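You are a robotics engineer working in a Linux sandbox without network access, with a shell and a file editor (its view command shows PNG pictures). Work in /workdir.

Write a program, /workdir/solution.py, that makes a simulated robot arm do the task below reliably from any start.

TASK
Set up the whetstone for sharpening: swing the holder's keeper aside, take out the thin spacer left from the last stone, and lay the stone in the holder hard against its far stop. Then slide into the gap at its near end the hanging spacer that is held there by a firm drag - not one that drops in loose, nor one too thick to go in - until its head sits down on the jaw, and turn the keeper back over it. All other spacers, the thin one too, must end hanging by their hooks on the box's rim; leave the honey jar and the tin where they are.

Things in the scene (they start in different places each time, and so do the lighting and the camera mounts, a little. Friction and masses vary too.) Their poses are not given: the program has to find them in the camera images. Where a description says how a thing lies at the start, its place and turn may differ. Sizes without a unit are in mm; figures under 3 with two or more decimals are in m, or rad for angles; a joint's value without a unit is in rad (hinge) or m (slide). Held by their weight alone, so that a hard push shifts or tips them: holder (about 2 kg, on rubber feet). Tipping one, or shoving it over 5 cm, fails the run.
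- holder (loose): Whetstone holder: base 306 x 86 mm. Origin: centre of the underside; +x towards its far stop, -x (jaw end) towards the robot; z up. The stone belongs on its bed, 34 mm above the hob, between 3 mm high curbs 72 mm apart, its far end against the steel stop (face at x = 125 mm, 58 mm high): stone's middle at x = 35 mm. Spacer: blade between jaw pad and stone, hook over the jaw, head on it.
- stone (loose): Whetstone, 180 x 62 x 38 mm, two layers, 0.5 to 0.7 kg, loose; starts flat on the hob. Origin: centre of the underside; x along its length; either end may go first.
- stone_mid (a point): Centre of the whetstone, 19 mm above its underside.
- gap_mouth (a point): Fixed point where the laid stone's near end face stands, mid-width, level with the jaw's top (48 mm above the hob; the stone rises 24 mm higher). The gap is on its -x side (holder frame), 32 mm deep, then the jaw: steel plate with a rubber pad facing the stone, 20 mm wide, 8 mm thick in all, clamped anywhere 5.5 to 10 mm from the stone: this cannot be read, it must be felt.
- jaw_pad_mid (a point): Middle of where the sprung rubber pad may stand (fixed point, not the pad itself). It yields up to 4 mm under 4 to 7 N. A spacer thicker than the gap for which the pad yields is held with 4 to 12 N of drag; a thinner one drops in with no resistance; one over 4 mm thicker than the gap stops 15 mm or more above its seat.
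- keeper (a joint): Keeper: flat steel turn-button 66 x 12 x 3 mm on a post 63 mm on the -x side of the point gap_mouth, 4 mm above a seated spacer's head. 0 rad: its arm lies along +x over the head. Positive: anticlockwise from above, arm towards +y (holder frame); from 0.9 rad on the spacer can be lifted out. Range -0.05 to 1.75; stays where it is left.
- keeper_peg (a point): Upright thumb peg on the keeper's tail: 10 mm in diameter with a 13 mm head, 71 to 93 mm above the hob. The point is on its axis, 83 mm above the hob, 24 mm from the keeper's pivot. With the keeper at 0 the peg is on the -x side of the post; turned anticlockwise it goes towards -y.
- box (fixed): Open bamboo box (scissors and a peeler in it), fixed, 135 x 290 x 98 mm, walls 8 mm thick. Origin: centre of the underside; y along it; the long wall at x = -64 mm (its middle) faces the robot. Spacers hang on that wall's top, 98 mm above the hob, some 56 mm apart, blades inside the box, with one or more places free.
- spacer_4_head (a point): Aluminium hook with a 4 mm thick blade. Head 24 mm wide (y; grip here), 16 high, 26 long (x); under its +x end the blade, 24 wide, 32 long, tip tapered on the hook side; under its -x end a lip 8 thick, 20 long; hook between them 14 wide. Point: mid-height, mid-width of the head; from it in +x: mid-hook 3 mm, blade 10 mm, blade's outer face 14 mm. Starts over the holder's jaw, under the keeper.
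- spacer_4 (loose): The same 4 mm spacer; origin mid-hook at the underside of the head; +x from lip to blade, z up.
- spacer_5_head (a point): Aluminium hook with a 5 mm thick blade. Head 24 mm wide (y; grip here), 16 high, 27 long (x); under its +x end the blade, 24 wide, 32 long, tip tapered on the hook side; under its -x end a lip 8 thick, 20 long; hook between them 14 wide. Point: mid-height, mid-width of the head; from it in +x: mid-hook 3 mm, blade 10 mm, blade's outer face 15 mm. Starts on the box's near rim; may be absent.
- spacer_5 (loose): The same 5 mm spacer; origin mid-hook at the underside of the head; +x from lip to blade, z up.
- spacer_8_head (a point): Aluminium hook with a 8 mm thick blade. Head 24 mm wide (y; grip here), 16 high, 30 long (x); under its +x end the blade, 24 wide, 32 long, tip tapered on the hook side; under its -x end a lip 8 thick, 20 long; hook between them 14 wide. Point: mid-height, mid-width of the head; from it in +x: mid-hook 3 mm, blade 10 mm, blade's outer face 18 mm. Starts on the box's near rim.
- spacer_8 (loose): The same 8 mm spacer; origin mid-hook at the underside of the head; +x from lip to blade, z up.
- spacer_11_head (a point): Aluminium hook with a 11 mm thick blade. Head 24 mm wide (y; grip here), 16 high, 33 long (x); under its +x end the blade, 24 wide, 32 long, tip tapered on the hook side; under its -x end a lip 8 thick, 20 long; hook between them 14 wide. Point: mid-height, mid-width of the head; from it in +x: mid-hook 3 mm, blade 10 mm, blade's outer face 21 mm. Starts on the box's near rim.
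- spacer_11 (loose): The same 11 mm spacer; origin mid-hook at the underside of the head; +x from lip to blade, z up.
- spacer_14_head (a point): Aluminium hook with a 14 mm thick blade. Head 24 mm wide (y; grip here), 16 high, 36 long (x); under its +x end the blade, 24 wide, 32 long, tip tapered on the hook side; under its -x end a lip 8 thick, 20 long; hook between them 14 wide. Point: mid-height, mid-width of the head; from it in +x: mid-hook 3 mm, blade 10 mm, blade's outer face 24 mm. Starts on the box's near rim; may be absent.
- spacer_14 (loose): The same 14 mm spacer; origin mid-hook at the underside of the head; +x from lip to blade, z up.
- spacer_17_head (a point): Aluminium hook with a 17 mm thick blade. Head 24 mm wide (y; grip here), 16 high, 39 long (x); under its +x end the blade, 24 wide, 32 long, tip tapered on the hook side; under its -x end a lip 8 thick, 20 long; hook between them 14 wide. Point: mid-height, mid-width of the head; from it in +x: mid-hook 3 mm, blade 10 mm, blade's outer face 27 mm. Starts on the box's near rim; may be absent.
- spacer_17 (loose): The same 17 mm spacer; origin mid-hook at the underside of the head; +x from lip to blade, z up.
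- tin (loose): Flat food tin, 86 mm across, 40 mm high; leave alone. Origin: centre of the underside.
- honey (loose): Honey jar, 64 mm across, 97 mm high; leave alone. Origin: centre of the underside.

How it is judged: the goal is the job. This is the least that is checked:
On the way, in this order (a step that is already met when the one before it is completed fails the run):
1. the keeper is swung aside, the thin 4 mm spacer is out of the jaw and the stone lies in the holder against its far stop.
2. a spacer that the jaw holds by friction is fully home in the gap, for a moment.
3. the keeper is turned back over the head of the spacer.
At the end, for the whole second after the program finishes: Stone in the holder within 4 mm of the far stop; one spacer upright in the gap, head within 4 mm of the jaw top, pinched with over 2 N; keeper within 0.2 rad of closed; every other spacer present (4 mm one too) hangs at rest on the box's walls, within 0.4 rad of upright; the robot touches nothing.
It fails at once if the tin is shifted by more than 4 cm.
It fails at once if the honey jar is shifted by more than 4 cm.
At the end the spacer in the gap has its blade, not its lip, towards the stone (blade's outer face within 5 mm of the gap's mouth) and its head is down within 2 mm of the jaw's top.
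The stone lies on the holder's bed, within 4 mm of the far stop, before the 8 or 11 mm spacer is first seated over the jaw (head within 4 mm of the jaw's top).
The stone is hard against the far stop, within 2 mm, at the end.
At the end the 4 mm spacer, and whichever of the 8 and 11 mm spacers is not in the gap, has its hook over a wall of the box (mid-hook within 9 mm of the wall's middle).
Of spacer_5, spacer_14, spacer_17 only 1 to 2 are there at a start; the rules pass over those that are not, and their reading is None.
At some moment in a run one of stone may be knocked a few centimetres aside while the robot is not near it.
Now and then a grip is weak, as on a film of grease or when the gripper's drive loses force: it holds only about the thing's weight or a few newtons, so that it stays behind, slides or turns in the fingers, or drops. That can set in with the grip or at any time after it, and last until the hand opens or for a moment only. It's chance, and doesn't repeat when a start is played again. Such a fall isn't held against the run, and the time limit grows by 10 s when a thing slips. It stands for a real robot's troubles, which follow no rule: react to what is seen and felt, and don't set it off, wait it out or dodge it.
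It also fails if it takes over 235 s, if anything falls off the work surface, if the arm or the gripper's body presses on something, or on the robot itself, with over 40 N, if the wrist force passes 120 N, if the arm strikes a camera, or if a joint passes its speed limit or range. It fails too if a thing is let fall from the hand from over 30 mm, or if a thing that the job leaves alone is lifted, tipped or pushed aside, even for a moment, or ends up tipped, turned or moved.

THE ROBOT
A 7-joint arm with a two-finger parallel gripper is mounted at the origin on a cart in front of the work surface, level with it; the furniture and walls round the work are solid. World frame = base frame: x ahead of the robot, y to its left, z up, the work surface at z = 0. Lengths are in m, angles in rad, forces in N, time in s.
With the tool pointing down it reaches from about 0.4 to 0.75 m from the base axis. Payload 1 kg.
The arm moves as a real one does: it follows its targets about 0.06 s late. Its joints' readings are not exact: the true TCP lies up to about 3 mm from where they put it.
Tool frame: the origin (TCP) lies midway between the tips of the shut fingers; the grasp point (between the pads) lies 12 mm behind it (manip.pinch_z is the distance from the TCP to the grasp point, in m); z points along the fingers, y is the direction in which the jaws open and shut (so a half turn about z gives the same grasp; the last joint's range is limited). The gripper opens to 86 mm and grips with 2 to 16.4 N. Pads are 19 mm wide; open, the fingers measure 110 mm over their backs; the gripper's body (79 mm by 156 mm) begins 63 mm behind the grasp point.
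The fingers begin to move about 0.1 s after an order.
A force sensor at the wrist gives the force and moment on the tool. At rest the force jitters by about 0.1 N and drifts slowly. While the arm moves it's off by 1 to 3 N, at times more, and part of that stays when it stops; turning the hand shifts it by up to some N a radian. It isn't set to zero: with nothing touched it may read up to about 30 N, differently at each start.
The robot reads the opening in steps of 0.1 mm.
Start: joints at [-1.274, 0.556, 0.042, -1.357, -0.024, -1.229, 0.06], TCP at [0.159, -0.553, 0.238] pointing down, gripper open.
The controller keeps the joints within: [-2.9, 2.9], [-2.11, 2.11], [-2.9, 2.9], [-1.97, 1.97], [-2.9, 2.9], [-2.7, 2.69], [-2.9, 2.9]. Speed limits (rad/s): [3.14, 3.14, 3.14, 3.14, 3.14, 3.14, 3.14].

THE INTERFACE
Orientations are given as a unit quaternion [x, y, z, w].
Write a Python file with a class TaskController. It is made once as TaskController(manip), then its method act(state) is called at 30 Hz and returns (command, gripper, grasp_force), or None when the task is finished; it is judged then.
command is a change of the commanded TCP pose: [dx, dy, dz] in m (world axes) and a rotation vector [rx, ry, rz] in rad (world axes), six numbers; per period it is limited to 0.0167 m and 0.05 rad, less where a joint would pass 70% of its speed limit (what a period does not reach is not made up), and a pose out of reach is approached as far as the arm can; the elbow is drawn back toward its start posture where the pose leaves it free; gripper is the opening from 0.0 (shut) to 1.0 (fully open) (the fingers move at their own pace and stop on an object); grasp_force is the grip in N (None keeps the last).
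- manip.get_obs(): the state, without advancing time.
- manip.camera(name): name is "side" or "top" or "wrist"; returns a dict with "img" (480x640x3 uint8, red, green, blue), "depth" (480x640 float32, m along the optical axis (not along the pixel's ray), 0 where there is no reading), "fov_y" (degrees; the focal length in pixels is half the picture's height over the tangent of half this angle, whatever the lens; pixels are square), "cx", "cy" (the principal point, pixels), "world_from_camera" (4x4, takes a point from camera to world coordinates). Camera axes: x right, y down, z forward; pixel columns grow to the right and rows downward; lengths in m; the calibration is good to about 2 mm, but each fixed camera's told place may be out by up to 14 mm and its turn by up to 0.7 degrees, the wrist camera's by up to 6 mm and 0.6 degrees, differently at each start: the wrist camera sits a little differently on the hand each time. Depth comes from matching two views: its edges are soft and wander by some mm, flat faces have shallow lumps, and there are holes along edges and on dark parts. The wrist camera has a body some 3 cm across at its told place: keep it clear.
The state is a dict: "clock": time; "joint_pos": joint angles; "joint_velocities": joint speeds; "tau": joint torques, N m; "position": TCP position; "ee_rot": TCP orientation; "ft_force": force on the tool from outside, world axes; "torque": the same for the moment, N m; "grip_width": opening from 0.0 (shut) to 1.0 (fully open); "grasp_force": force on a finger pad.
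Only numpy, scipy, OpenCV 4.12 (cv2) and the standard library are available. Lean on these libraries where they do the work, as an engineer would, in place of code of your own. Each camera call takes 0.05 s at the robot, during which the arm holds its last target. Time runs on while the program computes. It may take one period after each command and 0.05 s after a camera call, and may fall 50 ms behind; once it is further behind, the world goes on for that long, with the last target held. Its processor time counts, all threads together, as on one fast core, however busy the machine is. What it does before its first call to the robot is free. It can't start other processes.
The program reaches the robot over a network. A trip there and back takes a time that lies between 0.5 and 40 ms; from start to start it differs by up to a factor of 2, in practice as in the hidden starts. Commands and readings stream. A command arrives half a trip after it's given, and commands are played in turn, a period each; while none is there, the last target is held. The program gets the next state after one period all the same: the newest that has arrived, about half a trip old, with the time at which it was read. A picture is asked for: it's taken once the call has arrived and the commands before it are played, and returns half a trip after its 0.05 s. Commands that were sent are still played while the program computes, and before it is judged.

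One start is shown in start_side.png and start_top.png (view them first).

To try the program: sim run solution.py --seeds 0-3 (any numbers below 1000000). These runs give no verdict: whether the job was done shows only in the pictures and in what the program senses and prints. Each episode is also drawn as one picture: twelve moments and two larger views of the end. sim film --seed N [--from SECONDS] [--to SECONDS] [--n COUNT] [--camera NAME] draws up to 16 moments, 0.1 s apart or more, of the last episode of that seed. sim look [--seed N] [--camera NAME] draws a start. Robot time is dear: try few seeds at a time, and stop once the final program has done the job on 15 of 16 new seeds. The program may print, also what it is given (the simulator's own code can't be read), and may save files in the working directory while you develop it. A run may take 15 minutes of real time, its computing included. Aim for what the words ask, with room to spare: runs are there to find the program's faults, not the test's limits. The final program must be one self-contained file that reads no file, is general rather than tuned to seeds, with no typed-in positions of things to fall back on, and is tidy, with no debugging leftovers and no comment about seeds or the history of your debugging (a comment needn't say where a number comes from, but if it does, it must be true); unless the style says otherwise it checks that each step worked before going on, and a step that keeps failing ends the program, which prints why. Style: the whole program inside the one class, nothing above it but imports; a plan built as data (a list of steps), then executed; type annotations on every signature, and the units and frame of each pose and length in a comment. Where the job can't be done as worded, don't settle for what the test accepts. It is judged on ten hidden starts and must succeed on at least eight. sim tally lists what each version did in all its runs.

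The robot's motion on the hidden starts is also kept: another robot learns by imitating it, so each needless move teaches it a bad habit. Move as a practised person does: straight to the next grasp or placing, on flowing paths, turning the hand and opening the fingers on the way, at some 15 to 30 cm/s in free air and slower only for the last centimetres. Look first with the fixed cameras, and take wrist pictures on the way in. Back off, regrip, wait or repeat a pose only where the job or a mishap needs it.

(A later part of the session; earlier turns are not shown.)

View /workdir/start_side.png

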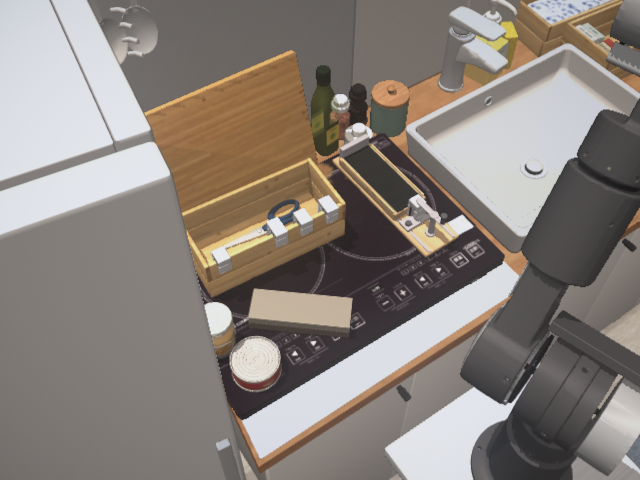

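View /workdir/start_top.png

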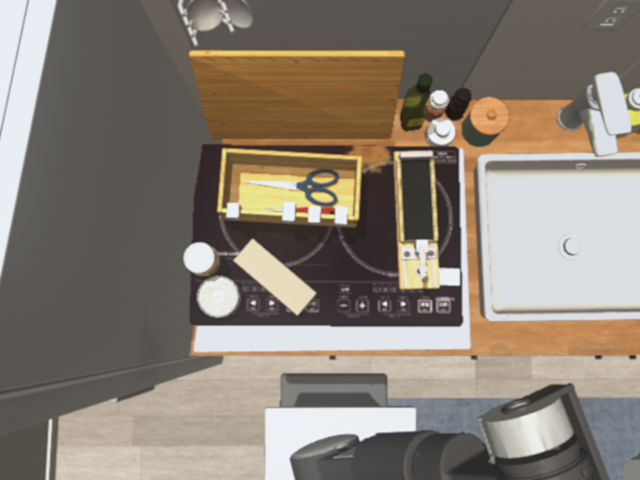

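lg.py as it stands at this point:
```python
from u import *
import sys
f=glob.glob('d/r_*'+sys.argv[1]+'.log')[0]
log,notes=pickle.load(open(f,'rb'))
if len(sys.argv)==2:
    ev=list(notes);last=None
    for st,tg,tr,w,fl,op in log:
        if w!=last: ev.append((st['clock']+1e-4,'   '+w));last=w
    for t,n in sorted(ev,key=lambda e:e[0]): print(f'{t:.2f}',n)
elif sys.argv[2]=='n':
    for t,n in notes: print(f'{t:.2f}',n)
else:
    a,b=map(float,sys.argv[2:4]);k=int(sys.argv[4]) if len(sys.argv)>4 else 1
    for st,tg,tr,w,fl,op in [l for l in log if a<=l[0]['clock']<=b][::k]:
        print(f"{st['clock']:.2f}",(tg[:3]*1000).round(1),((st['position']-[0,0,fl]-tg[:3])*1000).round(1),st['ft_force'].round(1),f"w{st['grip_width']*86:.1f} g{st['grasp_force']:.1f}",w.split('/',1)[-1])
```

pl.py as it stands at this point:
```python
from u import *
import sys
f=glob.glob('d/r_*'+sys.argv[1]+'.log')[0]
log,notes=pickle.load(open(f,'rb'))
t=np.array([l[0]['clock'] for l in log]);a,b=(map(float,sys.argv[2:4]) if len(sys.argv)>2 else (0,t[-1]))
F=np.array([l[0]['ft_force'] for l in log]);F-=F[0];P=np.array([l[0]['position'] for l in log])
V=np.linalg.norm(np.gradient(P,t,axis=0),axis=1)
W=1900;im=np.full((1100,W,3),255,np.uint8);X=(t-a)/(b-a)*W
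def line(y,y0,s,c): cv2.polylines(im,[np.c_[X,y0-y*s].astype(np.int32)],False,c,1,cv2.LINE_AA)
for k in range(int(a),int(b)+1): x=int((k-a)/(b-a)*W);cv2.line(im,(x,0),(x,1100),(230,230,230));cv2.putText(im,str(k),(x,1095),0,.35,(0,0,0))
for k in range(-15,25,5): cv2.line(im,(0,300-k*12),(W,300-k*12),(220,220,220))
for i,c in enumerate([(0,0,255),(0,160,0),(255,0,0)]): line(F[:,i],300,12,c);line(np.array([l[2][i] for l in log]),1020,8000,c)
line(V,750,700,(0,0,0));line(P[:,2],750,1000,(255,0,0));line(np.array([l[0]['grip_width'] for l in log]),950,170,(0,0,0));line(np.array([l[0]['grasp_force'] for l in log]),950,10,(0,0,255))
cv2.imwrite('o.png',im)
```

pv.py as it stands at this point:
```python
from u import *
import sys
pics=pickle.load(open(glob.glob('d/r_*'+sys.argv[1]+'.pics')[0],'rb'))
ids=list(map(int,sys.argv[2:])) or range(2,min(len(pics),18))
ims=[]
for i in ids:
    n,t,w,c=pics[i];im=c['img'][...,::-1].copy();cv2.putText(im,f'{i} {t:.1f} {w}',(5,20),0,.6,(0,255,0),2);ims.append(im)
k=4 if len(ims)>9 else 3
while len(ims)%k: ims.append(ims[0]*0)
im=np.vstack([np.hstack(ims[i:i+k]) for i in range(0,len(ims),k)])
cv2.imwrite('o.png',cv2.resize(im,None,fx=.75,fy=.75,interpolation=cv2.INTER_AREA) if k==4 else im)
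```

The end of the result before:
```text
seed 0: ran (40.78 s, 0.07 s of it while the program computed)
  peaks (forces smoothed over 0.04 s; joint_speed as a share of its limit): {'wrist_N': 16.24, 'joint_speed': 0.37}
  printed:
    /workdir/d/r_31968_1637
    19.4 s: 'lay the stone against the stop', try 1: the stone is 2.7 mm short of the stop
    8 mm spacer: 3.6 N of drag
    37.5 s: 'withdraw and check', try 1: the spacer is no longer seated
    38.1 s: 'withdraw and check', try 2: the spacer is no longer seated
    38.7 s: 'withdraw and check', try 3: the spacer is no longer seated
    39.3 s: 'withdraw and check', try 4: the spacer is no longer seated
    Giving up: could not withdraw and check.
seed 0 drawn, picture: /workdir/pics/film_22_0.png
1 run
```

```bash
cd /workdir; python3 lg.py 1637 n; python3 pl.py 1637; cp o.png o2.png; python3 pv.py 1637
```

View /workdir/o.png

View /workdir/o2.png

View /workdir/pics/film_22_0.png

```text
2.06 _see_holder [ 0.5429 -0.1713  0.     -0.1376  0.      0.    ] 0.0004
3.07 _see_holder [ 0.5427 -0.1713  0.     -0.1376  0.      0.    ] 0.0004
3.07 _see_keeper 0.002
6.83 _see_holder [ 0.5433 -0.171   0.     -0.1376  0.      0.    ] 0.0002
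6.83 _see_keeper 1.3436
6.83 _see_spacer jaw [-0.0658  0.001   0.0483 -0.0124  0.      0.    ] [4.     4.     4.     3.2614]
8.30 _grasped [ 0.003  0.    -0.002  0.     0.     0.   ] 0.024
10.13 _see_box [0.612  0.1373 0.     0.0438 0.     0.    ] 0.0002
10.13 _see_spacer rim [-0.0649 -0.1095  0.0981 -0.      0.      0.    ] [7.9705]
10.13 _see_spacer rim [-0.0649 -0.0567  0.0979 -0.      0.      0.    ] [17.0041]
10.13 _see_spacer rim [-0.0646  0.1116  0.0978 -0.      0.      0.    ] [10.843]
10.13 _see_held_spacer [ 0.0029  0.     -0.0021  0.      0.      0.    ]
12.73 _see_stone [ 4.214e-01  9.190e-02  1.000e-04  6.757e-01  4.000e-04 -1.500e-03] [-1.568e-01  2.438e-01  1.000e-04  8.133e-01  4.000e-04 -1.500e-03]
14.41 _grasped [ 0.0006  0.     -0.0126  0.      0.      0.    ] 0.0622
14.84 _see_held_stone [-0.0001  0.0003 -0.0127 -0.0019 -0.0018  0.0013]
16.91 _see_held_stone [-0.0002  0.0002 -0.0128 -0.0044 -0.0025 -0.0002]
19.38 _see_stone [ 5.753e-01 -1.751e-01  3.420e-02 -1.257e-01  7.000e-04 -4.000e-04] [ 0.0323  0.0004  0.0342  0.0119  0.0007 -0.0004]
19.98 _see_stone [ 5.754e-01 -1.743e-01  3.430e-02 -1.261e-01  1.500e-03 -4.000e-04] [ 0.0323  0.0011  0.0343  0.0115  0.0015 -0.0004]
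21.48 _grasped [ 0.0015  0.     -0.0118  0.      0.      0.    ] 0.0622
21.91 _see_held_stone [ 0.001   0.0004 -0.0119 -0.01   -0.0029  0.0024]
22.32 _see_held_stone [ 0.0014  0.0003 -0.0119 -0.0119 -0.0023 -0.0003]
25.38 _see_stone [ 0.5788 -0.1783  0.0342 -0.1452  0.0023 -0.0017] [ 0.0362 -0.0023  0.0342 -0.0076  0.0023 -0.0017]
26.35 _see_box [0.6124 0.1374 0.     0.0454 0.     0.    ] 0.0003
26.35 _see_spacer rim [-0.0651 -0.11    0.0978 -0.0017  0.      0.    ] [7.9705 7.7432]
27.75 _grasped [-0.0011  0.     -0.0018  0.      0.      0.    ] 0.024
29.22 _see_held_spacer [-0.0012  0.     -0.0019  0.      0.      0.    ]
29.22 _see_holder [ 0.5433 -0.1707  0.     -0.1376  0.      0.    ] 0.0003
29.22 _see_stone [ 5.789e-01 -1.749e-01  3.410e-02 -1.195e-01  1.200e-03  3.000e-04] [0.0358 0.0007 0.0341 0.0181 0.0012 0.0003]
32.82 _see_spacer jaw [-0.0691  0.0017  0.0483  0.0195  0.0025  0.0016] [7.9705 7.7432 8.0615]
33.62 _see_holder [ 0.5428 -0.1697  0.     -0.1376  0.      0.    ] 0.0003
33.62 _see_keeper 1.3476
37.16 _see_holder [ 0.5434 -0.171   0.     -0.1376  0.      0.    ] 0.0002
37.16 _see_keeper -0.0568
37.16 _see_spacer jaw [-0.076  -0.0047  0.0536  0.02    0.324  -0.5497] [7.9705 7.7432 8.0615]
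37.52 _see_spacer jaw [-0.082  -0.0059  0.0556  0.0865  0.2172 -0.7204] [7.9705 7.7432 8.0615]
38.12 _see_spacer jaw [-0.0867 -0.0103  0.0579  0.222   0.061  -0.7612] [7.9705 7.7432 8.0615]
38.73 _see_spacer jaw [-0.101  -0.0034  0.0553  0.2231  0.0598 -0.205 ] [7.9705 7.7432 8.0615]
39.33 _see_spacer jaw [-0.1094  0.002   0.0558  0.2293  0.0299  0.057 ] [7.9705 7.7432 8.0615]
```

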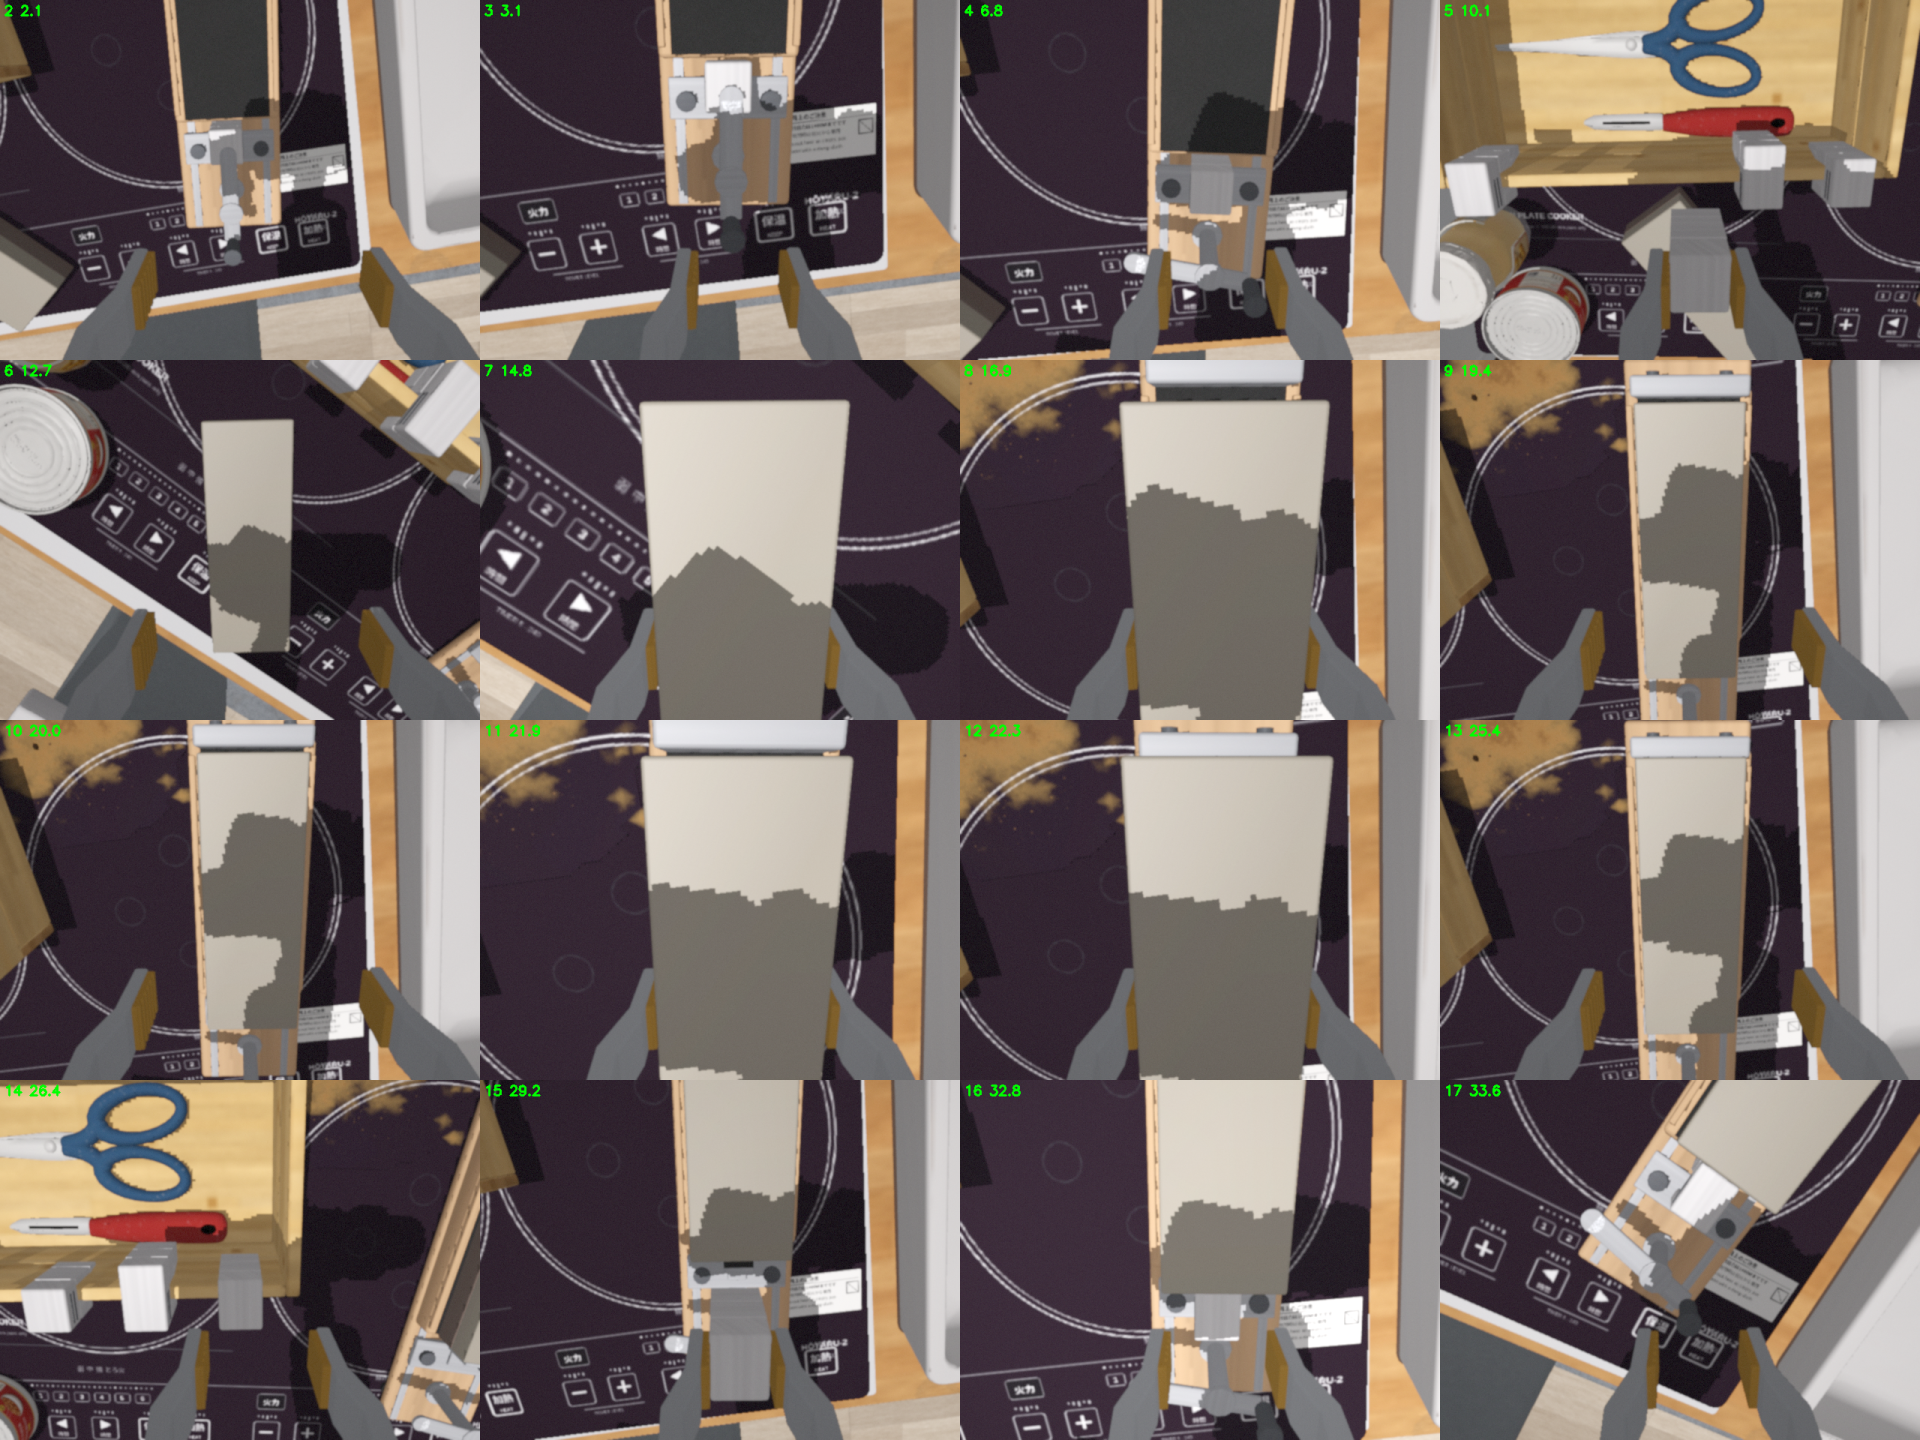

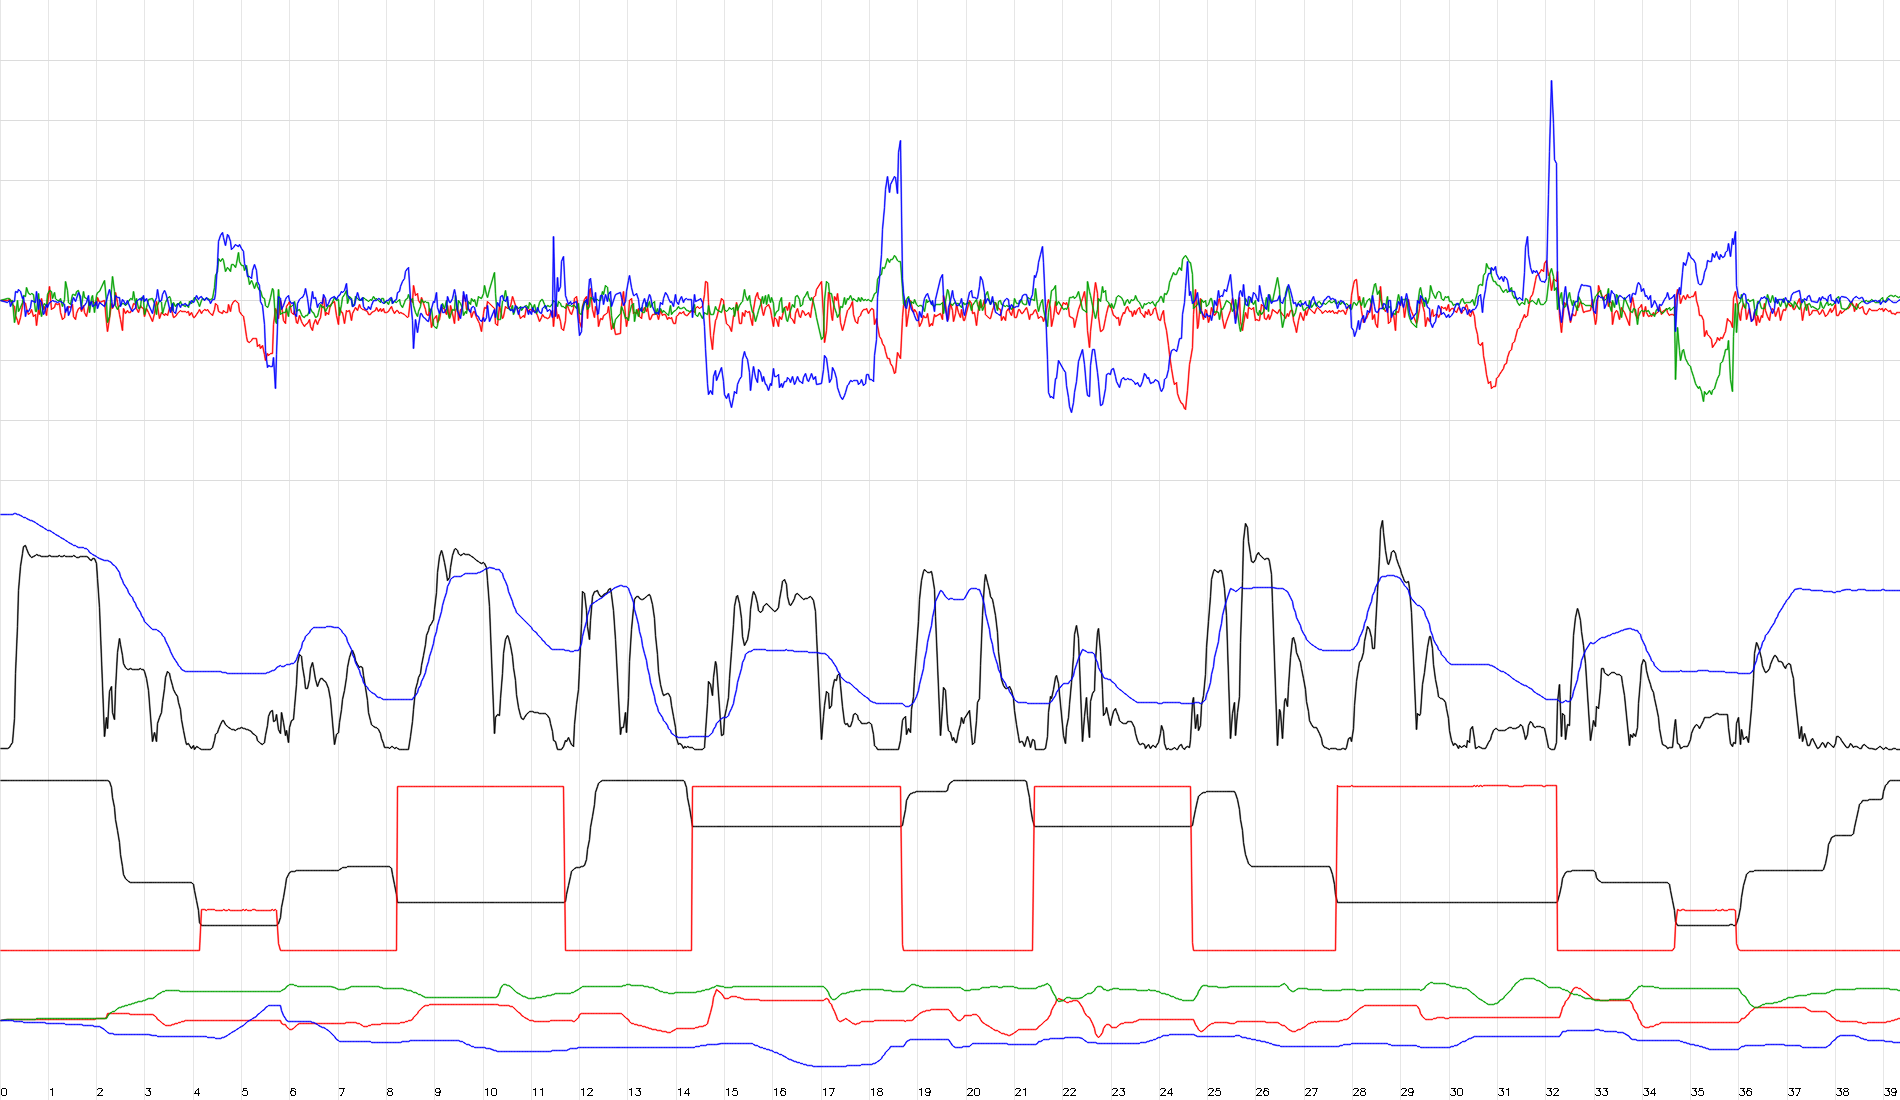

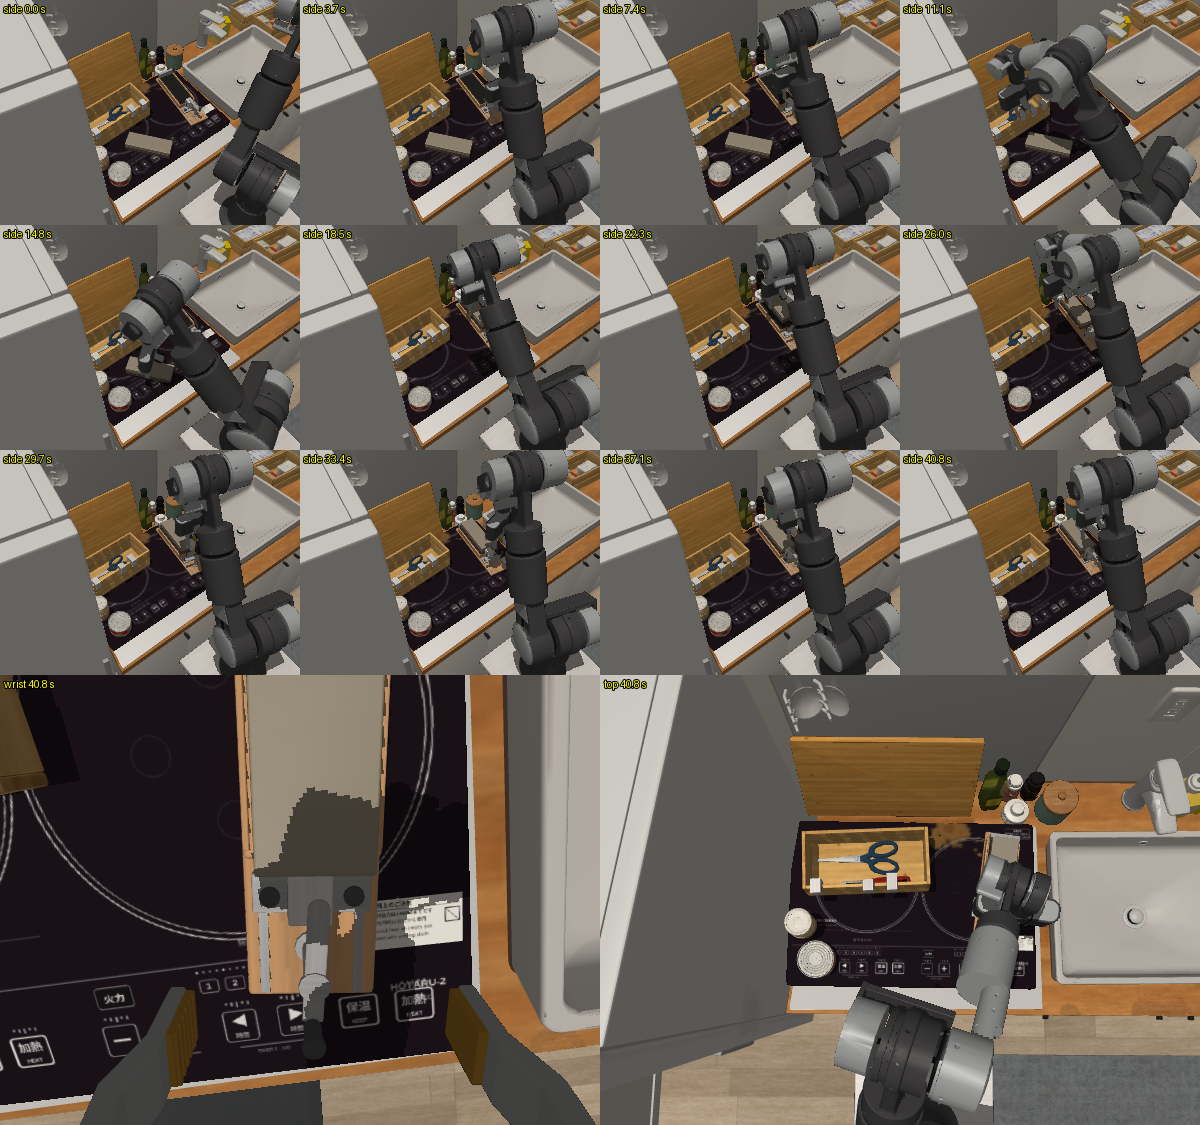

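```bash
cd /workdir; python3 lg.py 1637 17.2 18.9 2; echo; python3 lg.py 1637 23.4 24.9 2;echo; python3 lg.py 1637 29.8 32.4 ; python3 lg.py 1637 5.2 6.2 2;python3 lg.py 1637 11 11.9 2; python3 pv.py 1637 9 13 15
```

View /workdir/o.png

```text
17.21 [ 575.3 -175.7   82.2] [3.3 3.1 7.7] [  1.9   6.5 -16.5] w62.2 g16.4 lower_stone/feel
17.27 [ 575.4 -175.7   77.6] [5.1 0.2 7.6] [  3.5   5.4 -15.9] w62.2 g16.4 lower_stone/feel
17.34 [ 575.4 -175.7   74.5] [ 4.6 -1.9  4.4] [  3.7   4.5 -17.2] w62.2 g16.4 lower_stone/feel
17.41 [ 575.4 -175.7   71.9] [ 0.2 -1.4  1.2] [  1.3   5.4 -18. ] w62.2 g16.4 lower_stone/feel
17.48 [ 575.4 -175.7   69.3] [-1.5 -0.5  0.1] [  1.3   6.2 -18. ] w62.2 g16.4 lower_stone/feel
17.54 [ 575.4 -175.7   66.6] [ 0.3 -0.4  1. ] [  2.3   6.1 -17.1] w62.2 g16.4 lower_stone/feel
17.61 [ 575.4 -175.7   64. ] [ 1.7 -0.5  1.9] [  2.7   6.3 -16.7] w62.2 g16.4 lower_stone/feel
17.68 [ 575.4 -175.7   61.4] [ 1.  -0.4  1.8] [  1.9   6.1 -16.7] w62.2 g16.4 lower_stone/feel
17.74 [ 575.4 -175.7   58.8] [-0.4 -0.2  1.2] [  1.2   5.8 -16.7] w62.2 g16.4 lower_stone/feel
17.81 [ 575.4 -175.7   56.1] [-0.8 -0.2  0.9] [  1.9   5.8 -16.8] w62.2 g16.4 lower_stone/feel
17.88 [ 575.4 -175.7   53.5] [-0.4 -0.3  1. ] [  2.4   5.9 -17.1] w62.2 g16.4 lower_stone/feel
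17.94 [ 575.4 -175.7   51.1] [ 0.1 -0.2  0.9] [  2.5   5.9 -16.2] w62.2 g16.4 lower_stone/feel
18.01 [ 575.4 -175.7   49.4] [ 0.  -0.   0.1] [  2.3   5.9 -16.6] w62.2 g16.4 lower_stone/feel
18.07 [ 575.4 -175.7   48.5] [-0.3  0.2 -1.5] [  2.4   6.3 -16.7] w62.2 g16.4 lower_stone/feel
18.14 [ 575.4 -175.7   48.3] [-0.1  0.1 -1.6] [  1.6   6.6 -13.3] w62.2 g16.4 lower_stone/feel
18.21 [ 575.5 -175.7   48.7] [-0.2  0.1 -2. ] [ 0.1  8.  -8.2] w62.2 g16.4 lower_stone/feel
18.27 [ 575.9 -175.7   48.7] [-0.6  0.2 -2.1] [-0.5  8.6 -4.1] w62.2 g16.4 lower_stone/feel
18.34 [ 576.6 -175.9   48.7] [-1.4  0.3 -2.1] [-1.1  8.9 -0.8] w62.2 g16.4 lower_stone/feel
18.41 [ 577.7 -176.    48.7] [-2.5  0.4 -2.1] [-1.7  9.1 -1. ] w62.2 g16.4 lower_stone/feel
18.48 [ 576.9 -175.9   48.7] [-1.6  0.3 -2.1] [-2.3  9.3 -0. ] w62.2 g16.4 lower_stone/feel
18.54 [ 575.3 -175.5   46.5] [-0. -0. -0.] [-2.9  9.6  0.2] w62.2 g16.4 release
18.61 [ 575.3 -175.5   46.5] [-0.  0. -0.] [-1.4  9.2  2.3] w62.2 g16.4 release
18.68 [ 575.3 -175.5   46.5] [ 0.8 -0.4 -0.4] [ 1.8  6.9 -8.2] w62.9 g0.6 release
18.74 [ 575.3 -175.5   46.9] [ 1.  -1.2 -3.5] [  3.1   5.4 -10.6] w70.9 g0.0 go
18.81 [ 575.3 -175.5   49.7] [-0.4 -1.7 -6.2] [ 2.1  6.3 -9.8] w77.8 g0.0 go
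18.88 [ 575.3 -175.5   57.2] [ -0.2  -1.3 -12. ] [  2.8   5.8 -10.8] w79.4 g0.0 go

23.42 [ 573.8 -175.6   48.5] [-0.2  0.   2.7] [  2.2   6.  -16.6] w62.2 g16.4 lower_stone/feel
23.48 [ 573.8 -175.6   47.7] [-0.6  0.1  1.1] [  2.4   6.  -16.8] w62.2 g16.4 lower_stone/feel
23.55 [ 573.8 -175.6   47.4] [-0.8  0.2 -0.2] [  2.4   5.9 -16.8] w62.2 g16.4 lower_stone/feel
23.62 [ 573.8 -175.6   47.4] [-0.5  0.1 -0.5] [  2.1   5.6 -17.1] w62.2 g16.4 lower_stone/feel
23.68 [ 574.  -175.6   47.4] [-0.2 -0.1 -0.2] [  1.7   5.6 -16.1] w62.2 g16.4 lower_stone/feel
23.75 [ 574.6 -175.7   47.4] [-0.6 -0.1 -0.3] [  2.    5.7 -16.5] w62.2 g16.4 lower_stone/feel
23.82 [ 575.6 -175.8   47.4] [-1.9  0.2 -0.6] [  1.9   5.6 -16.9] w62.2 g16.4 lower_stone/feel
23.88 [ 576.7 -176.    47.4] [-2.6  0.4 -0.5] [  2.4   5.7 -16.9] w62.2 g16.4 lower_stone/feel
23.95 [ 577.9 -176.2   47.4] [-3.9  0.8 -0.6] [  2.3   5.8 -16.6] w62.2 g16.4 lower_stone/feel
24.02 [ 579.  -176.3   47.4] [-4.5  1.  -1. ] [  1.5   6.2 -17.5] w62.2 g16.4 lower_stone/feel
24.08 [ 580.2 -176.5   47.4] [-3.5  0.6 -0.6] [  2.3   5.8 -17.3] w62.2 g16.4 lower_stone/feel
24.15 [ 581.4 -176.6   47.4] [-4.3  0.7 -0.1] [  0.6   6.4 -16.4] w62.2 g16.4 lower_stone/feel
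24.22 [ 582.5 -176.8   47.4] [-5.5  0.9 -0.3] [ -1.3   7.4 -14.9] w62.2 g16.4 lower_stone/feel
24.28 [ 581.  -176.6   47.3] [-4.   0.7 -0.2] [ -3.5   8.3 -14.1] w62.2 g16.4 lower_stone/feel
24.35 [ 581.  -176.6   46.9] [-4.   0.6  0. ] [ -3.7   8.  -14.2] w62.2 g16.4 lower_stone/feel
24.42 [ 581.  -176.6   46.1] [-4.   0.6  0.8] [ -5.1   8.7 -13.2] w62.2 g16.4 lower_stone/feel
24.48 [ 581.  -176.6   45. ] [-3.9  0.5  1.4] [ -5.4   9.4 -11.2] w62.2 g16.4 lower_stone/feel
24.55 [ 577.1 -176.1   46.4] [ 0. -0. -0.] [-5.9  9.7 -9. ] w62.2 g16.4 release
24.62 [ 577.1 -176.1   46.4] [ 0.2 -0.1 -0.3] [-2.2  9.1 -9.6] w62.2 g16.4 release
24.68 [ 577.1 -176.1   46.4] [ 1.1 -0.5 -0.4] [ -0.8   8.1 -10.2] w62.9 g0.7 release
24.75 [ 577.1 -176.1   46.8] [ 5.4 -2.8  0.5] [  4.1   5.4 -10. ] w70.9 g0.0 go
24.82 [ 577.1 -176.1   49.6] [ 2.  -3.3 -2.7] [  1.2   5.9 -10.1] w77.8 g0.0 go
24.88 [ 577.1 -176.1   57.1] [ -0.   -2.3 -10.6] [  2.3   6.  -10.9] w79.4 g0.0 go

29.82 [ 473.3 -161.3   91.5] [-0.3 -0.1  6.5] [  2.1   6.6 -10.7] w24.0 g16.4 insert/feel
29.85 [ 473.4 -161.3   89.6] [ 0.1 -0.1  6.1] [  2.7   6.1 -11.1] w24.0 g16.4 insert/feel
29.88 [ 473.4 -161.3   88.1] [0.3 0.1 5.2] [  2.5   5.9 -11. ] w24.0 g16.4 insert/feel
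29.92 [ 473.4 -161.3   87. ] [0.3 0.3 3.9] [  2.5   6.2 -11.2] w24.0 g16.4 insert/feel
29.95 [ 473.4 -161.3   86.3] [0.1 0.5 2.4] [  2.3   6.2 -11.5] w24.0 g16.4 insert/feel
29.98 [ 473.4 -161.3   86. ] [-0.2  0.6  1. ] [  2.8   6.2 -11.2] w24.0 g16.4 insert/feel
30.02 [ 473.4 -161.3   85.9] [-0.3  0.7 -0.1] [  2.3   5.9 -11.4] w24.0 g16.4 insert/feel
30.05 [ 473.4 -161.3   85.9] [-0.3  0.6 -0.8] [  2.5   5.8 -11.2] w24.0 g16.4 insert/feel
30.08 [ 473.5 -161.3   85.9] [-0.2  0.5 -1. ] [  2.5   5.5 -11. ] w24.0 g16.4 insert/feel
30.12 [ 473.5 -161.3   85.9] [-0.   0.3 -0.9] [  2.3   5.6 -10.7] w24.0 g16.4 insert/feel
30.15 [ 473.7 -161.4   85.9] [ 0.1  0.2 -0.7] [  2.1   5.5 -10.3] w24.0 g16.4 insert/feel
30.18 [ 473.9 -161.4   85.9] [ 0.   0.2 -0.7] [  2.6   5.6 -10.3] w24.0 g16.4 insert/feel
30.22 [ 474.3 -161.4   85.9] [-0.4  0.4 -0.8] [  2.5   5.6 -10.6] w24.0 g16.4 insert/feel
30.25 [ 474.7 -161.5   85.9] [-1.1  0.5 -1. ] [  2.1   6.  -11. ] w24.0 g16.4 insert/feel
30.28 [ 475.2 -161.5   85.9] [-1.7  0.5 -0.9] [  2.2   6.1 -10.6] w24.0 g16.4 insert/feel
30.32 [ 475.8 -161.6   85.9] [-2.   0.5 -0.8] [  2.4   5.7 -10.6] w24.0 g16.4 insert/feel
30.35 [ 476.4 -161.7   85.9] [-2.5  0.5 -0.7] [  2.8   5.7 -10.9] w24.0 g16.4 insert/feel
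30.38 [ 477.  -161.8   85.9] [-3.4  0.8 -0.8] [  2.6   5.8 -11.2] w24.0 g16.4 insert/feel
30.42 [ 477.6 -161.8   85.9] [-4.3  1.3 -0.8] [  1.9   5.8 -10.8] w24.0 g16.4 insert/feel
30.45 [ 478.2 -161.9   85.9] [-4.2  1.6 -0.9] [  1.8   5.8 -11. ] w24.0 g16.4 insert/feel
30.48 [ 478.7 -162.    85.9] [-3.5  1.6 -0.8] [  2.3   6.  -10.8] w24.0 g16.4 insert/feel
30.52 [ 479.3 -162.    85.9] [-3.2  1.6 -0.5] [  1.8   5.5 -10.8] w24.0 g16.4 insert/feel
30.55 [ 479.9 -162.1   85.9] [-3.8  1.7 -0.5] [  1.    6.  -10.7] w24.0 g16.4 insert/feel
30.58 [ 478.4 -161.9   85.8] [-2.2  1.4 -0.4] [  0.4   6.5 -10.3] w24.0 g16.4 insert/slide_down
30.62 [ 478.4 -161.9   85.7] [-2.1  1.3 -0.3] [-0.4  7.2 -9.7] w24.0 g16.4 insert/slide_down
30.65 [ 478.4 -161.9   85.5] [-2.1  1.1 -0.2] [-0.6  7.3 -9.5] w24.0 g16.4 insert/slide_down
30.68 [ 478.3 -161.9   85. ] [-2.1  1.   0.2] [ -0.4   7.2 -11. ] w24.0 g16.4 insert/slide_down
30.72 [ 478.2 -161.9   84.5] [-1.9  1.   0.8] [ -1.4   8.  -10. ] w24.0 g16.4 insert/slide_down
30.75 [ 478.  -161.9   83.7] [-1.8  0.9  1.4] [-2.3  8.2 -9.1] w24.0 g16.4 insert/slide_down
30.78 [ 477.9 -161.9   82.8] [-1.5  0.9  2.3] [-3.   9.  -8.4] w24.0 g16.4 insert/slide_down
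30.82 [ 477.6 -161.8   81.9] [-1.3  0.7  3.1] [-3.8  8.5 -7.8] w24.0 g16.4 insert/slide_down
30.85 [ 477.4 -161.8   80.9] [-1.1  0.4  3.7] [-3.6  8.6 -7.8] w24.0 g16.4 insert/slide_down
30.88 [ 477.1 -161.8   79.9] [-0.9  0.1  4.2] [-4.2  8.  -7.3] w24.0 g16.4 insert/slide_down
30.92 [ 476.8 -161.7   78.9] [-0.7 -0.3  4.4] [-4.   7.5 -7.5] w24.0 g16.4 insert/slide_down
30.95 [ 476.5 -161.7   77.9] [-0.5 -0.6  4.5] [-4.   7.5 -7.2] w24.0 g16.4 insert/slide_down
30.98 [ 476.2 -161.7   76.9] [-0.3 -1.   4.5] [-3.4  7.2 -7.8] w24.0 g16.4 insert/slide_down
31.02 [ 475.9 -161.6   75.9] [-0.  -1.2  4.5] [-3.2  7.2 -8.1] w24.0 g16.4 insert/slide_down
31.05 [ 475.6 -161.6   74.9] [ 0.2 -1.4  4.6] [-3.   7.2 -8.2] w24.0 g16.4 insert/slide_down
31.08 [ 475.3 -161.6   73.9] [ 0.5 -1.6  4.7] [-2.8  6.9 -8. ] w24.0 g16.4 insert/slide_down
31.12 [ 475.  -161.5   72.9] [ 0.7 -1.7  4.8] [-2.5  6.6 -8.4] w24.0 g16.4 insert/slide_down
31.15 [ 474.7 -161.5   71.9] [ 1.  -1.8  4.9] [-2.2  6.8 -8. ] w24.0 g16.4 insert/slide_down
31.18 [ 474.4 -161.5   70.9] [ 1.3 -1.9  4.9] [-2.1  6.8 -8.2] w24.0 g16.4 insert/slide_down
31.22 [ 474.1 -161.4   69.9] [ 1.5 -2.   4.9] [-1.6  6.6 -8.4] w24.0 g16.4 insert/slide_down
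31.25 [ 473.8 -161.4   68.9] [ 1.8 -2.1  4.8] [-1.1  6.7 -9.2] w24.0 g16.4 insert/slide_down
31.28 [ 473.6 -161.3   67.9] [ 2.1 -2.1  4.7] [-0.9  7.  -9.2] w24.0 g16.4 insert/slide_down
31.32 [ 473.3 -161.3   66.9] [ 2.3 -2.2  4.7] [-0.4  6.4 -9.3] w24.0 g16.4 insert/slide_down
31.35 [ 473.  -161.3   65.9] [ 2.6 -2.2  4.7] [-0.3  6.  -9.2] w24.0 g16.4 insert/slide_down
31.38 [ 472.7 -161.2   64.9] [ 2.8 -2.1  4.6] [ 0.1  6.3 -9.7] w24.0 g16.4 insert/slide_down
31.42 [ 472.4 -161.2   63.9] [ 3.1 -1.9  4.6] [ 0.7  5.7 -9.9] w24.0 g16.4 insert/slide_down
31.45 [ 472.2 -161.2   62.9] [ 3.3 -1.7  4.6] [ 0.9  5.5 -9.8] w24.0 g16.4 insert/slide_down
31.48 [ 472.  -161.2   61.9] [ 3.5 -1.2  4.5] [ 1.2  5.6 -9.9] w24.0 g16.4 insert/slide_down
31.52 [ 471.9 -161.1   60.9] [ 3.7 -0.7  4.4] [  1.6   5.8 -10. ] w24.0 g16.4 insert/slide_down
31.55 [ 471.7 -161.1   59.9] [ 4.  -0.3  4.5] [ 2.   5.6 -7.6] w24.0 g16.4 insert/slide_down
31.58 [ 471.6 -161.1   58.9] [ 4.1 -0.2  5. ] [ 1.7  6.1 -5.6] w24.0 g16.4 insert/slide_down
31.62 [ 471.6 -161.1   57.9] [ 4.2 -0.2  5.5] [ 1.9  6.  -4.7] w24.0 g16.4 insert/slide_down
31.65 [ 471.5 -161.1   56.9] [ 4.2 -0.2  5.6] [ 2.5  5.7 -6.2] w24.0 g16.4 insert/slide_down
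31.68 [ 471.5 -161.1   55.9] [ 4.2 -0.   5.2] [ 3.4  5.8 -7.2] w24.0 g16.4 insert/slide_down
31.72 [ 471.6 -161.1   54.9] [4.2 0.2 4.9] [ 3.7  5.9 -7.8] w24.0 g16.4 insert/slide_down
31.75 [ 471.6 -161.1   53.9] [4.2 0.4 4.8] [ 4.   5.8 -7.5] w24.0 g16.4 insert/slide_down
31.78 [ 471.7 -161.1   52.9] [4.1 0.6 4.7] [ 4.8  5.7 -7.7] w24.0 g16.4 insert/slide_down
31.82 [ 471.8 -161.1   51.9] [4.  0.8 4.6] [ 5.3  5.6 -7.5] w24.0 g16.4 insert/slide_down
31.85 [ 472.  -161.2   50.9] [3.8 0.9 4.5] [ 5.3  6.1 -7.9] w24.0 g16.4 insert/slide_down
31.88 [ 472.2 -161.2   50. ] [3.6 1.  4.3] [ 5.6  5.6 -8.4] w24.0 g16.4 insert/slide_down
31.92 [ 472.4 -161.2   49.1] [3.4 1.1 4.1] [ 5.7  5.6 -8.4] w24.0 g16.4 insert/slide_down
31.95 [ 472.7 -161.2   48.2] [3.1 1.2 3.9] [ 5.6  5.6 -8.4] w24.0 g16.4 insert/slide_down
31.98 [ 473.  -161.3   47.5] [2.9 1.3 3.6] [ 6.3  5.6 -8.5] w24.0 g16.4 insert/slide_down
32.02 [ 473.3 -161.3   46.8] [2.6 1.3 3.3] [ 6.5  5.9 -8.1] w24.0 g16.4 insert/slide_down
32.05 [ 473.6 -161.3   46.1] [2.3 1.3 3.8] [ 5.3  7.3 -1.2] w24.0 g16.4 insert/slide_down
32.08 [ 475.9 -160.1   49.9] [0. 0. 0.] [5.4 8.  2.4] w24.0 g16.4 insert/release
32.12 [ 475.9 -160.1   49.9] [ 0.  -0.  -0.1] [4.  8.5 8.3] w24.0 g16.4 insert/release
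32.15 [ 475.9 -160.1   49.9] [ 0.  -0.  -0.1] [4.9 7.9 4.7] w24.0 g16.4 insert/release
32.18 [ 475.9 -160.1   49.9] [0. 0. 0.] [4.9 6.8 1.8] w24.0 g16.4 insert/release
32.22 [ 475.9 -160.1   49.9] [0.1 0.  0. ] [4.7 7.  1.4] w24.0 g16.4 insert/release
32.25 [ 475.9 -160.1   49.9] [-0.6  0.1 -0.1] [ 5.5  5.2 -8.9] w24.7 g0.0 insert/release
32.28 [ 475.9 -160.1   49.9] [-4.   1.2 -1.6] [  1.9   6.  -10.7] w28.0 g0.0 insert/release
32.32 [ 475.9 -160.1   50.1] [-5.9  1.7 -3.2] [  0.5   6.6 -11.9] w32.7 g0.0 insert/approach/go
32.35 [ 475.9 -160.1   50.9] [-5.   1.  -3.5] [  1.5   5.7 -11.2] w36.3 g0.0 insert/approach/go
32.38 [ 475.9 -160.1   52.3] [-3.2  0.3 -3.7] [ 3.   5.3 -9.3] w38.2 g0.0 insert/approach/go
5.20 [ 417.9 -178.8   78. ] [-10.4   4.5  -1.9] [-0.1  7.6 -8.2] w12.6 g4.0 swing
5.27 [ 419.1 -179.    78. ] [-10.5   3.6  -1.9] [-0.   6.9 -7. ] w12.6 g4.0 swing
5.33 [ 420.1 -179.2   78. ] [-10.5   3.   -1.9] [-0.6  7.1 -8.4] w12.6 g4.0 swing
5.40 [ 421.  -179.5   78. ] [-10.8   2.9  -1.8] [ -0.8   6.7 -10.1] w12.6 g4.0 swing
5.47 [ 421.9 -179.9   78. ] [-11.2   3.1  -1.7] [ -1.4   6.1 -12. ] w12.6 g4.0 swing
5.53 [ 422.8 -180.4   78. ] [-10.8   3.   -1.3] [ -1.2   5.4 -15.6] w12.6 g4.0 swing
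5.60 [ 414.8 -178.    77.9] [0. 0. 0.] [ -1.2   6.1 -15.5] w12.6 g4.0 release
5.67 [ 414.8 -178.    77.9] [ 3.5 -0.7  1.3] [  1.2   6.7 -14.8] w12.6 g4.0 release
5.73 [ 414.8 -178.    77.9] [ 3.9 -0.5  4.1] [  2.2   4.  -14.5] w12.6 g4.0 release
5.80 [ 414.8 -178.    77.9] [ 4.6 -1.5  5.7] [ 3.1  4.7 -9.8] w16.6 g0.0 release
5.87 [ 414.8 -178.    78.6] [ 1.1 -1.1  4.8] [  1.5   4.9 -10.4] w26.7 g0.0 go
5.93 [ 414.9 -177.9   81.2] [ 1.4 -1.4  3.5] [ 2.7  5.2 -9.7] w36.2 g0.0 go
6.00 [ 415.  -177.7   86.4] [ 1.3 -1.1 -1.1] [  3.1   5.4 -10. ] w39.1 g0.0 go
6.07 [ 415.1 -177.4   93.5] [-1.2 -0.2 -7.2] [  2.    5.6 -10.2] w39.8 g0.0 go
6.13 [ 415.4 -177.1  101.2] [ -2.9   0.6 -11.3] [  1.4   5.  -11.3] w40.0 g0.0 approach/go
6.20 [ 416.7 -176.5  107.6] [-3.4 -0.  -9.5] [ 1.9  5.1 -9.9] w40.0 g0.0 approach/go
11.00 [545.2 130.3 117.8] [0.5 0.1 4.4] [  2.4   5.5 -11.2] w24.0 g16.4 hang/feel
11.07 [545.2 130.3 114.3] [ 0.3 -0.2  4.2] [  2.3   5.6 -11. ] w24.0 g16.4 hang/feel
11.13 [545.2 130.3 110.9] [ 0.1 -0.3  4.1] [  1.9   5.1 -10.6] w24.0 g16.4 hang/feel
11.20 [545.2 130.3 107.5] [ 0.  -0.3  4. ] [  1.7   6.  -11.1] w24.0 g16.4 hang/feel
11.27 [545.2 130.3 104.3] [-0.  -0.4  3.6] [  1.7   5.6 -10.5] w24.0 g16.4 hang/feel
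11.33 [545.2 130.3 102.1] [-0.1 -0.4  2.5] [  1.7   5.5 -11. ] w24.0 g16.4 hang/feel
11.40 [545.2 130.3 100.9] [-0.3 -0.5  0.6] [  2.1   5.4 -10.9] w24.0 g16.4 hang/feel
11.47 [545.2 130.3 100.6] [-0.5 -0.5 -0.8] [ 1.   5.9 -4.6] w24.0 g16.4 hang/feel
11.53 [545.5 130.   99.8] [ 0. -0.  0.] [ 1.7  5.5 -8.1] w24.0 g16.4 hang/release
11.60 [545.5 130.   99.8] [0. 0. 0.] [ 1.4  5.6 -8.9] w24.0 g16.4 hang/release
11.67 [545.5 130.   99.8] [ 0.  0. -0.] [ 0.6  5.4 -6.4] w24.0 g16.4 hang/release
11.73 [545.5 130.   99.8] [ 0.8  0.2 -0.5] [ 2.9  5.6 -9.8] w28.0 g0.0 hang/release
11.80 [545.5 130.  101.1] [-0.  -0.5 -2.4] [  2.1   5.5 -10.1] w37.3 g0.0 hang/go
11.87 [545.5 130.  106.1] [ 0.5 -0.6 -7.4] [  2.5   5.5 -10.2] w40.8 g0.0 hang/go
```

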